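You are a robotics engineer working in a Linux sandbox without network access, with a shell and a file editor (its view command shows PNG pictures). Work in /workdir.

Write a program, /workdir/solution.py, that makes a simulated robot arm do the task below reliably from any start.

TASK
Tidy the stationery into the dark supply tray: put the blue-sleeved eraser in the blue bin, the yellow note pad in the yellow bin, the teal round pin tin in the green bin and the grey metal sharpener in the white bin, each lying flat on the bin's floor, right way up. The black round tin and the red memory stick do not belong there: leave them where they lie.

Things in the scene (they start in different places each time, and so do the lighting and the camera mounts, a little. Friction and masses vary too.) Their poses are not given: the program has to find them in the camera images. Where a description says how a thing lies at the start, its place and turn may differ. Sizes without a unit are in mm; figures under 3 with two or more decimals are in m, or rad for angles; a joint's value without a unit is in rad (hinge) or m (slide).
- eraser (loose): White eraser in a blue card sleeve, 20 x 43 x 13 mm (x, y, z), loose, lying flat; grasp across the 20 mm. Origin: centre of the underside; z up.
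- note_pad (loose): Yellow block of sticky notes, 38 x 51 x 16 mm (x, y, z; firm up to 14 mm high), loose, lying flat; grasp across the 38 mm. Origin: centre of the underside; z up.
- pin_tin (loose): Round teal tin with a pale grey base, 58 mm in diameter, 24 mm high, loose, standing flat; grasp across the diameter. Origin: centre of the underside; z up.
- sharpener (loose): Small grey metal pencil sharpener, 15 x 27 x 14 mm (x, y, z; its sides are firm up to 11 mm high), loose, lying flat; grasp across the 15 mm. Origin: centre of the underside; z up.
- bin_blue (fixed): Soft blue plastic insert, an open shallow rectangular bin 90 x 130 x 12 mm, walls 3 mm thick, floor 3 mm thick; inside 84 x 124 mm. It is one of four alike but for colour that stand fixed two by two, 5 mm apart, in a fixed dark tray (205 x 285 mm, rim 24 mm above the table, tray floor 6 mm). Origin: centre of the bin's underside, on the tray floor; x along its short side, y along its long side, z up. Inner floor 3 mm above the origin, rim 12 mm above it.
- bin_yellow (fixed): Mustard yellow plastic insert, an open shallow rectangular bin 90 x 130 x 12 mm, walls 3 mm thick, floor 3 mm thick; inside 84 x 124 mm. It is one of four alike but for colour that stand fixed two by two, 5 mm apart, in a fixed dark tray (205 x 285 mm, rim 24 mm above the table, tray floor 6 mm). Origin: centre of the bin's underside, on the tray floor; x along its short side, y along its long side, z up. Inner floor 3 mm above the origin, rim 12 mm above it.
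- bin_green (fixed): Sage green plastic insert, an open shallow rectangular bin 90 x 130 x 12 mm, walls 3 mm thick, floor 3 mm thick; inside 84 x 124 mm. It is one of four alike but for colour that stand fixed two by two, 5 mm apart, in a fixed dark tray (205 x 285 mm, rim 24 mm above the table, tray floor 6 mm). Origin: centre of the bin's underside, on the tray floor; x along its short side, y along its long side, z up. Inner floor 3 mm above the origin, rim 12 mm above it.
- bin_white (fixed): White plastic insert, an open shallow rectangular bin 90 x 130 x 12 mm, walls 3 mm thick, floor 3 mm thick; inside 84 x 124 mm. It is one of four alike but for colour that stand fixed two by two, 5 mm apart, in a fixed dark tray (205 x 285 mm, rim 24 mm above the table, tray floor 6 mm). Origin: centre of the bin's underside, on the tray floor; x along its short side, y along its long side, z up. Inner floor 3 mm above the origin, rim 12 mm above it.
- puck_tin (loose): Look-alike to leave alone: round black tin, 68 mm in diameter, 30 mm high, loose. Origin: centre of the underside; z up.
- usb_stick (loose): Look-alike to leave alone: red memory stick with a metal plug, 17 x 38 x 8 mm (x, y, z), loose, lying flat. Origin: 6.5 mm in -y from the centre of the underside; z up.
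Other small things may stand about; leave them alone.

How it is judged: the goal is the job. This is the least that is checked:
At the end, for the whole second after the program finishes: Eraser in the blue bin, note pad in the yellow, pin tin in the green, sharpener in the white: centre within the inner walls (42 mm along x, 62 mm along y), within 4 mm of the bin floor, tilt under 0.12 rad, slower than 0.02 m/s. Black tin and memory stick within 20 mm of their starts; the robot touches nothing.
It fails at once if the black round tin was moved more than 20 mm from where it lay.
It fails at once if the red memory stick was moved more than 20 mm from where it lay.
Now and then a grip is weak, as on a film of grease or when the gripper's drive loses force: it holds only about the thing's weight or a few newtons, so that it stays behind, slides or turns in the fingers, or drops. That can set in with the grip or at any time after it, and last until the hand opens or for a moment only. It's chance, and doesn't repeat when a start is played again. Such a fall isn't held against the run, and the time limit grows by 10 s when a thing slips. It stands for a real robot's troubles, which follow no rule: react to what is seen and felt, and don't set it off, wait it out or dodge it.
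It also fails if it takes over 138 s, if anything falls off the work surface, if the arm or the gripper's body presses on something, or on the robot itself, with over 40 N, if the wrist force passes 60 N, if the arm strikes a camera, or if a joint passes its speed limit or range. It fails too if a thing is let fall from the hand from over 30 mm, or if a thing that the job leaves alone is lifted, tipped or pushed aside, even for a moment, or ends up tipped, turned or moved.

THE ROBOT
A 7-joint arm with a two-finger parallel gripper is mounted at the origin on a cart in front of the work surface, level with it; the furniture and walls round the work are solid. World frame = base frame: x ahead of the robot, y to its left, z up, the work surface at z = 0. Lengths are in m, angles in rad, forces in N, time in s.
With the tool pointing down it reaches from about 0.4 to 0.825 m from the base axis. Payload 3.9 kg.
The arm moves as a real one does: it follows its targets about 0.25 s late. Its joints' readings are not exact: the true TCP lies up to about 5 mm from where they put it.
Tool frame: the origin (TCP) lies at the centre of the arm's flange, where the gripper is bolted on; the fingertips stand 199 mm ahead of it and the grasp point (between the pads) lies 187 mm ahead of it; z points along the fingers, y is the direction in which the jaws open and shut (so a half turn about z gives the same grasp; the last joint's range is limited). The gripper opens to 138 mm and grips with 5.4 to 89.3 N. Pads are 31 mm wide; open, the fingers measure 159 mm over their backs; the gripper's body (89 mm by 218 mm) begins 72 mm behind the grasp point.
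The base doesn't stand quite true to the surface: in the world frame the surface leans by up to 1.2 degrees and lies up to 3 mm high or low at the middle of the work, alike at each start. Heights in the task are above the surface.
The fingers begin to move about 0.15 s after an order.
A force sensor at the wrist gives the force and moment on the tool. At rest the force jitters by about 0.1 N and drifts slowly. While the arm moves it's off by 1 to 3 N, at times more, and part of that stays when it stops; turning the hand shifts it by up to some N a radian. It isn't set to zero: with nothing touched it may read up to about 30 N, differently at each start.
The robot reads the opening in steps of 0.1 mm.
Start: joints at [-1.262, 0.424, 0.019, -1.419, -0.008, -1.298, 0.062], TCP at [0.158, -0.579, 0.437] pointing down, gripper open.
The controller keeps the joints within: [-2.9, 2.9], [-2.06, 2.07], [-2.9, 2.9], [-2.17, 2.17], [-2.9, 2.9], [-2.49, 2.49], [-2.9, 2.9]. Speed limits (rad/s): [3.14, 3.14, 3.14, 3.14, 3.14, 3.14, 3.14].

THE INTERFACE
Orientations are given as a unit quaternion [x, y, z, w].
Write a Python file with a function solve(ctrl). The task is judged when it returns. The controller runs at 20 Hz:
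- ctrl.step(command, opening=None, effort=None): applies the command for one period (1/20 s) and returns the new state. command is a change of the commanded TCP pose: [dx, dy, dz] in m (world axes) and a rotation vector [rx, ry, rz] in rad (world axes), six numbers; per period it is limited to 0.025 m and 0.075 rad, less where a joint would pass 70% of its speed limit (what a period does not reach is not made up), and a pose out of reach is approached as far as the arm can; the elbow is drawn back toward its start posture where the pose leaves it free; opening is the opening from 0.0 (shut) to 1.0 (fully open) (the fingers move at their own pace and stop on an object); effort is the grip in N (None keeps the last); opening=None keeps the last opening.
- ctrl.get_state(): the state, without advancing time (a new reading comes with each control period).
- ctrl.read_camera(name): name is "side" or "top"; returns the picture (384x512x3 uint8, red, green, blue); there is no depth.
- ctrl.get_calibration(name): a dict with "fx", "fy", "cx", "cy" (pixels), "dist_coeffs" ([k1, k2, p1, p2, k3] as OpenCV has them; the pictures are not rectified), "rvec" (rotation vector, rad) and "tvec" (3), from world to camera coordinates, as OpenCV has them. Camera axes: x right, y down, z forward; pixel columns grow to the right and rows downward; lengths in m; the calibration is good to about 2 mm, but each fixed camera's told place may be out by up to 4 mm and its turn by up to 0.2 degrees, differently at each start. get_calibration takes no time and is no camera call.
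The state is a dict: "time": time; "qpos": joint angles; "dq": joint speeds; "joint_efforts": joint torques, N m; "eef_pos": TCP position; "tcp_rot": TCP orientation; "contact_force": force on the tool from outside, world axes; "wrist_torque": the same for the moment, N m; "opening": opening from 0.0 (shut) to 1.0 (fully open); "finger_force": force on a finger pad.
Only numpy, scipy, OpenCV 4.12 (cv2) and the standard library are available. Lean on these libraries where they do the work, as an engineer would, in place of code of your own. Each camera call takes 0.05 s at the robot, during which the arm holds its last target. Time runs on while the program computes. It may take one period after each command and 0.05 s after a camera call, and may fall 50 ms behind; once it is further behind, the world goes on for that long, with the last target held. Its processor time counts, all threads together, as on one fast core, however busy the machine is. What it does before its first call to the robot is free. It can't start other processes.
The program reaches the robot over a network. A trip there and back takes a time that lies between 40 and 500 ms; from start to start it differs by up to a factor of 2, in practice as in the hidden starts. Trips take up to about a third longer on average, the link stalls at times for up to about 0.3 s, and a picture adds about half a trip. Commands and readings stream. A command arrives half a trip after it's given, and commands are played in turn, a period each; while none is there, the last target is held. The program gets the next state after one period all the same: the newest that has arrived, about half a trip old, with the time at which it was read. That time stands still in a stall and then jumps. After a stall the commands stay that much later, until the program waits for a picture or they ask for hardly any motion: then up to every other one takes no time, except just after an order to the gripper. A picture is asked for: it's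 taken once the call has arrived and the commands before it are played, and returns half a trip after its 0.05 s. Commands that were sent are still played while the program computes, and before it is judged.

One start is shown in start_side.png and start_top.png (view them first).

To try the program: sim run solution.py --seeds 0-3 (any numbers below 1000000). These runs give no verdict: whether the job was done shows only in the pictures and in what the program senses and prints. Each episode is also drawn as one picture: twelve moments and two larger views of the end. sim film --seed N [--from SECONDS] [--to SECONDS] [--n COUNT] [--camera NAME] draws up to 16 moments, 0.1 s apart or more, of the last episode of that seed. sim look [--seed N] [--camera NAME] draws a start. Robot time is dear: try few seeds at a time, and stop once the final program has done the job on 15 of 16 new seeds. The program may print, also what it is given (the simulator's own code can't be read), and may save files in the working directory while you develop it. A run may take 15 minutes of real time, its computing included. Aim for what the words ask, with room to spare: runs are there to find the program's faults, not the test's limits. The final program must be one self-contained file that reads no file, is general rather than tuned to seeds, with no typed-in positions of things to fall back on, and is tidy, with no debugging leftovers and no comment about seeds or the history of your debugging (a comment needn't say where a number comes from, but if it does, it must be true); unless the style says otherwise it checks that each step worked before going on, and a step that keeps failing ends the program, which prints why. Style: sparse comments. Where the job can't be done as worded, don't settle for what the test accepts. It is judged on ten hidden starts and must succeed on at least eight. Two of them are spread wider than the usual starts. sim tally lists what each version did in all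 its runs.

View /workdir/start_side.png

View /workdir/start_top.png

```bash
cd /workdir; ls -la; sim --help; sim run --help; sim look --help; sim film --help; nproc; python3 -V
```

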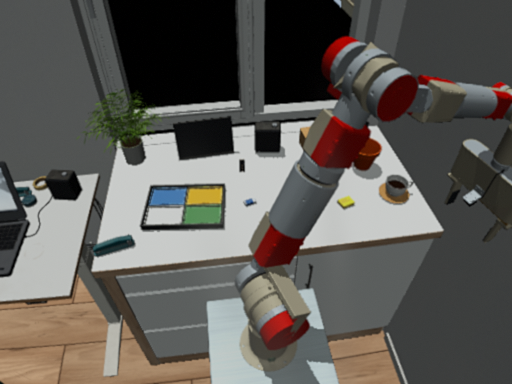

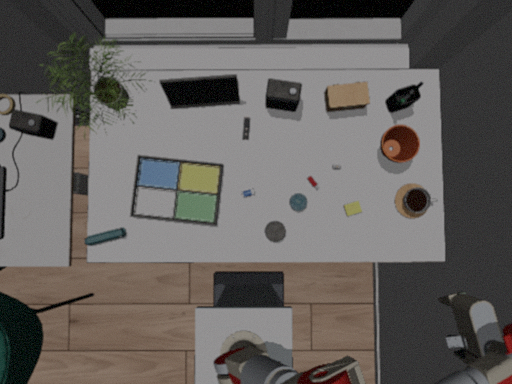

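```text
total 576
drwxr-xr-x  3 agent agent   4096 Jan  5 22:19 .
drwxr-xr-x 23 root  root    4096 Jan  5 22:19 ..
drwxr-xr-x  2 agent agent   4096 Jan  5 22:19 pics
-rw-r--r--  1 agent agent 245599 Jan  1  1970 start_side.png
-rw-r--r--  1 agent agent 331123 Jan  1  1970 start_top.png
usage: sim [-h] {run,look,film,tally} ...

positional arguments:
  {run,look,film,tally}

options:
  -h, --help            show this help message and exit
usage: sim run [-h] [--seeds SEEDS] [--film] program

positional arguments:
  program

options:
  -h, --help     show this help message and exit
  --seeds SEEDS
  --film
usage: sim look [-h] [--seed SEED] [--camera CAMERA]

options:
  -h, --help       show this help message and exit
  --seed SEED
  --camera CAMERA
usage: sim film [-h] [--seed SEED] [--from START] [--to STOP] [--n N]
                [--camera CAMERA]

options:
  -h, --help       show this help message and exit
  --seed SEED
  --from START
  --to STOP
  --n N
  --camera CAMERA
4
Python 3.13.15
```

```bash
cd /workdir; time sim look --seed 1; sim look --seed 2 --camera top; ls -la pics; sim tally; python3 -c "import cv2,scipy;print(cv2.__version__,scipy.__version__)"; pip list 2>/dev/null
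```

```text
picture: /workdir/pics/look_1.png
picture: /workdir/pics/look_2.png
total 576
drwxr-xr-x 2 agent agent   4096 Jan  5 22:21 .
drwxr-xr-x 3 agent agent   4096 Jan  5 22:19 ..
-rw-r--r-- 1 agent agent 247738 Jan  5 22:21 look_1.png
-rw-r--r-- 1 agent agent 328704 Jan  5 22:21 look_2.png
no runs yet
4.12.0 1.16.1

real	0m3.341s
user	0m0.021s
sys	0m0.008s
```

```bash
cd /workdir; mkdir -p looks; for s in $(seq 0 23); do for c in top side; do sim look --seed $s --camera $c >/dev/null; cp pics/look_$s.png looks/${c}_$s.png; done; done
python3 -c "
import cv2,numpy as np
for c in ['top','side']:
  for k in range(2):
    ims=[cv2.imread(f'looks/{c}_{s}.png')[30:300,40:490] for s in range(12*k,12*k+12)]
    print(cv2.imread(f'looks/{c}_0.png').shape)
    cv2.imwrite(f'm_{c}{k}.png',np.vstack([np.hstack(ims[i*3:i*3+3]) for i in range(4)]))
"
```

View /workdir/m_top0.png

View /workdir/m_top1.png

View /workdir/m_side0.png

```text
cp: cannot stat 'pics/look_0.png': No such file or directory
cp: cannot stat 'pics/look_0.png': No such file or directory
[ WARN:0@0.009] global loadsave.cpp:275 findDecoder imread_('looks/top_0.png'): can't open/read file: check file path/integrity
Traceback (most recent call last):
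  File "<string>", line 5, in <module>
    ims=[cv2.imread(f'looks/{c}_{s}.png')[30:300,40:490] for s in range(12*k,12*k+12)]
         ~~~~~~~~~~~~~~~~~~~~~~~~~~~~~~~~^^^^^^^^^^^^^^^
TypeError: 'NoneType' object is not subscriptable
```

```text
The path /workdir/m_top0.png does not exist. Please provide a valid path.
```

```text
The path /workdir/m_top1.png does not exist. Please provide a valid path.
```

```text
The path /workdir/m_side0.png does not exist. Please provide a valid path.
```

```bash
cd /workdir; sim look --seed 0; ls pics looks| head -80; for c in top side; do sim look --seed 24 --camera $c; cp pics/look_24.png looks/${c}_24.png; done
python3 -c "
import cv2,numpy as np
for c in ['top','side']:
  for k in range(2):
    ims=[cv2.imread(f'looks/{c}_{s+1}.png')[30:300,40:490] for s in range(12*k,12*k+12)]
    cv2.imwrite(f'm_{c}{k}.png',np.vstack([np.hstack(ims[i*3:i*3+3]) for i in range(4)]))
"
```

View /workdir/m_top0.png

View /workdir/m_top1.png

View /workdir/m_side0.png

```text
picture: /workdir/pics/look_51.png
looks:
side_1.png
side_10.png
side_11.png
side_12.png
side_13.png
side_14.png
side_15.png
side_16.png
side_17.png
side_18.png
side_19.png
side_2.png
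side_20.png
side_21.png
side_22.png
side_23.png
side_3.png
side_4.png
side_5.png
side_6.png
side_7.png
side_8.png
side_9.png
top_1.png
top_10.png
top_11.png
top_12.png
top_13.png
top_14.png
top_15.png
top_16.png
top_17.png
top_18.png
top_19.png
top_2.png
top_20.png
top_21.png
top_22.png
top_23.png
top_3.png
top_4.png
top_5.png
top_6.png
top_7.png
top_8.png
top_9.png

pics:
look_1.png
look_10.png
look_11.png
look_12.png
look_13.png
look_14.png
look_15.png
look_16.png
look_17.png
look_18.png
look_19.png
look_2.png
look_20.png
look_21.png
look_22.png
look_23.png
look_24.png
look_25.png
look_26.png
look_27.png
look_28.png
look_29.png
look_3.png
look_30.png
look_31.png
look_32.png
look_33.png
look_34.png
look_35.png
look_36.png
look_37.png
picture: /workdir/pics/look_52.png
picture: /workdir/pics/look_53.png
```

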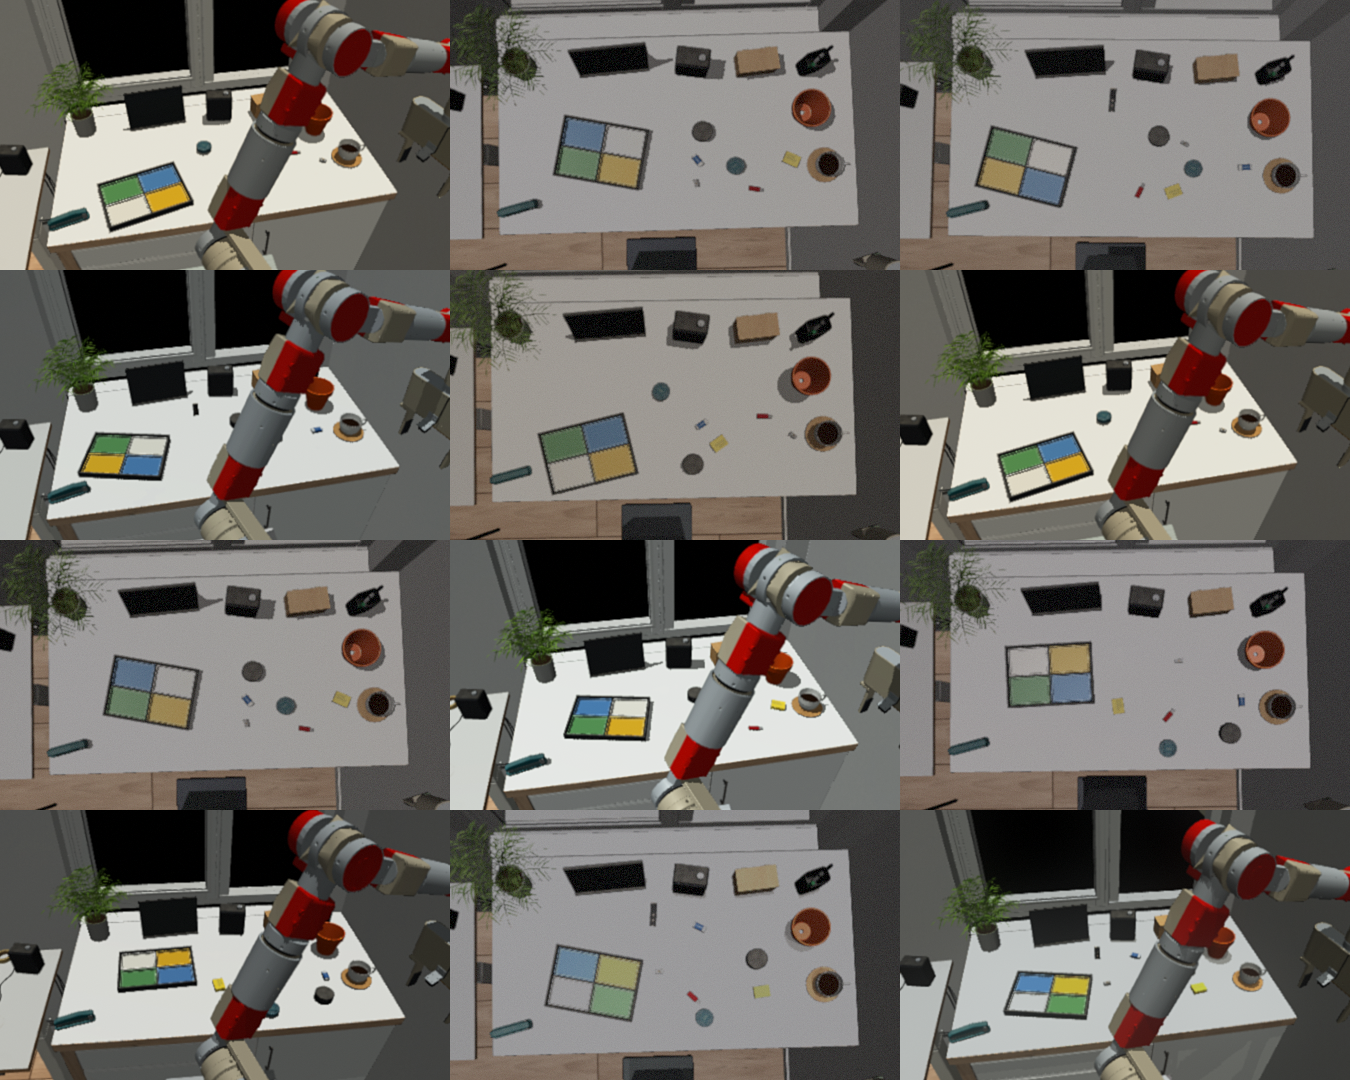

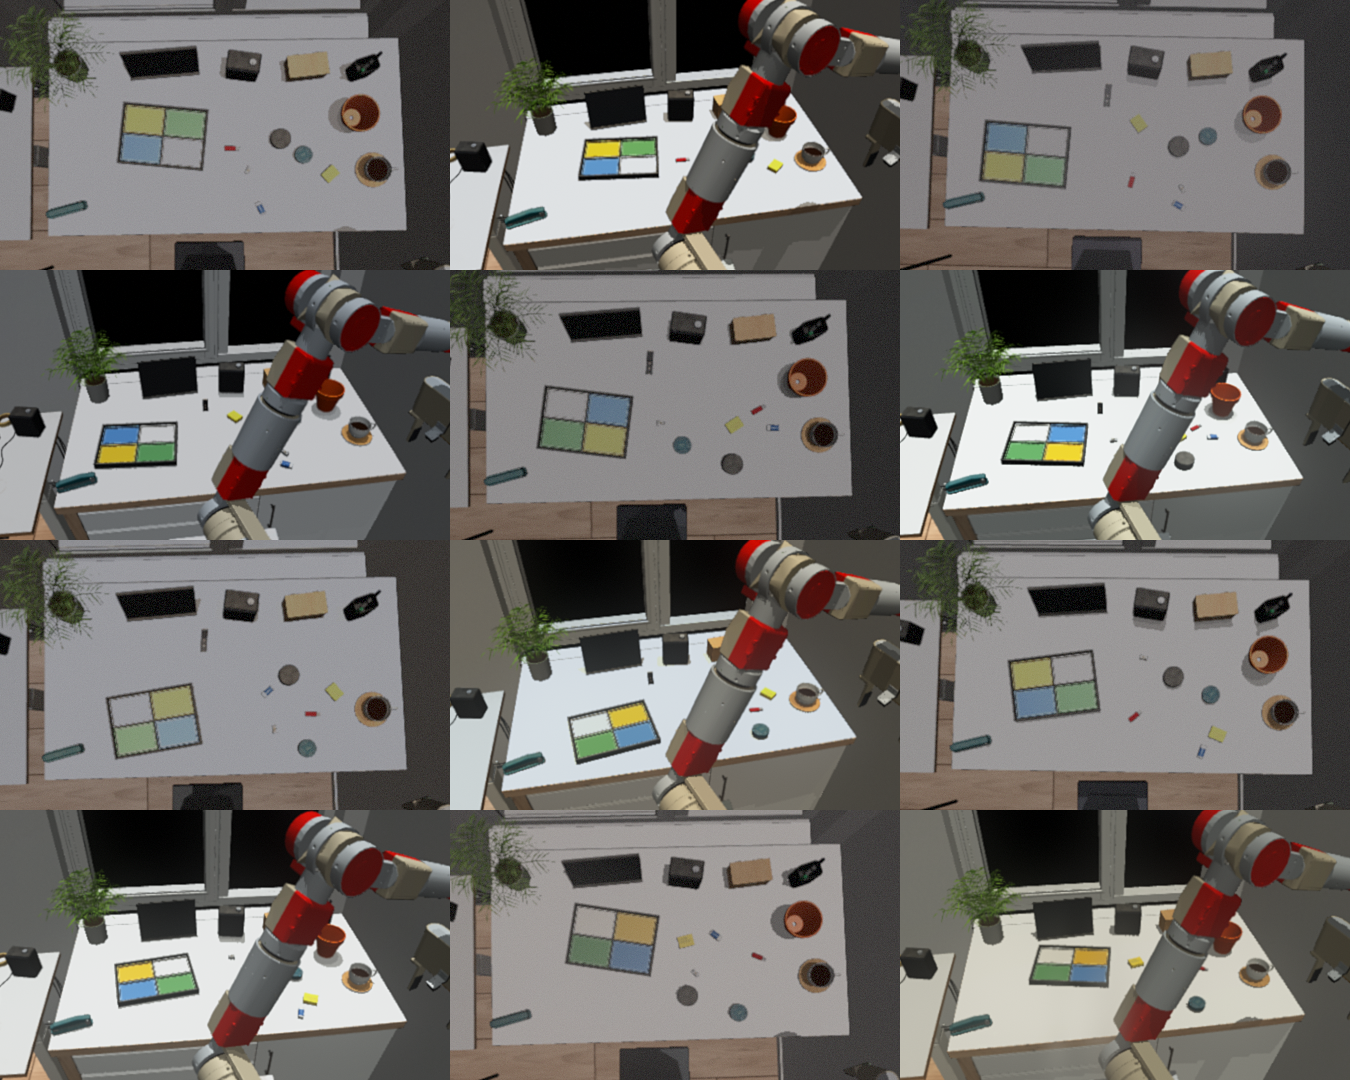

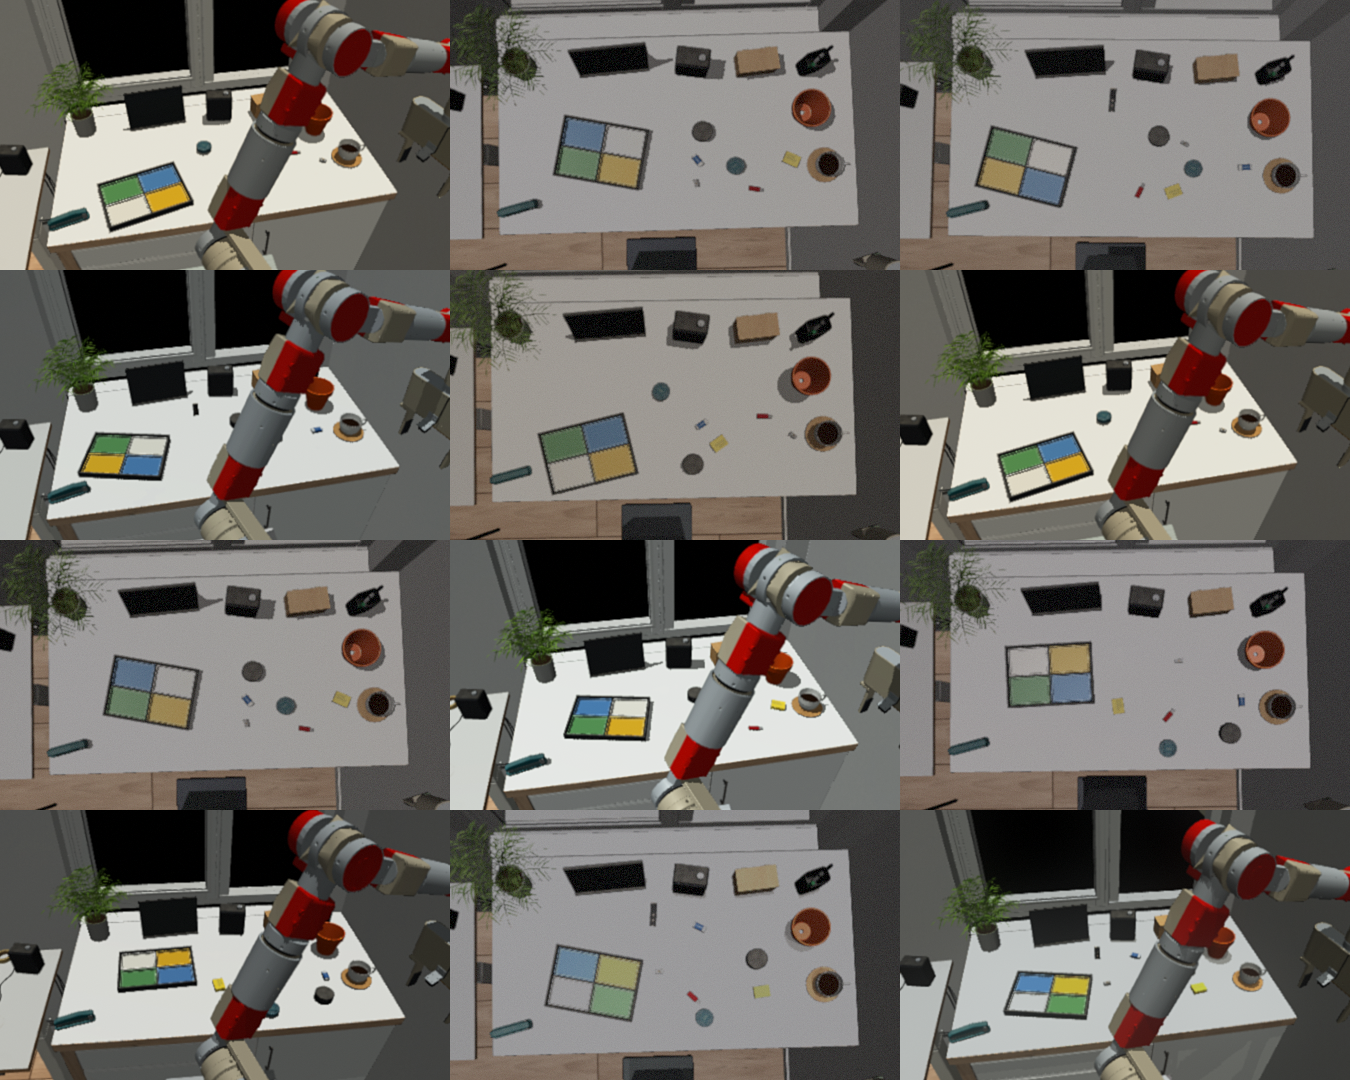

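```bash
cd /workdir; rm looks/*; for s in $(seq 0 23); do cp pics/look_$((3+2*s)).png looks/top_$s.png; cp pics/look_$((4+2*s)).png looks/side_$s.png; done
python3 -c "
import cv2,numpy as np
for k in range(2):
    ims=[cv2.resize(cv2.imread(f'looks/top_{s}.png')[110:260,220:440],None,fx=2.4,fy=2.4,interpolation=cv2.INTER_CUBIC) for s in range(12*k,12*k+12)]
    cv2.imwrite(f'm_top{k}.png',np.vstack([np.hstack(ims[i*3:i*3+3]) for i in range(4)]))
cv2.imwrite('z.png',np.hstack([cv2.resize(cv2.imread('start_side.png')[120:264,400:512],None,fx=5,fy=5,interpolation=cv2.INTER_CUBIC),cv2.resize(cv2.imread('start_top.png')[240:384,400:512],None,fx=5,fy=5,interpolation=cv2.INTER_CUBIC)]))
"
```

View /workdir/m_top0.png

View /workdir/m_top1.png

View /workdir/z.png

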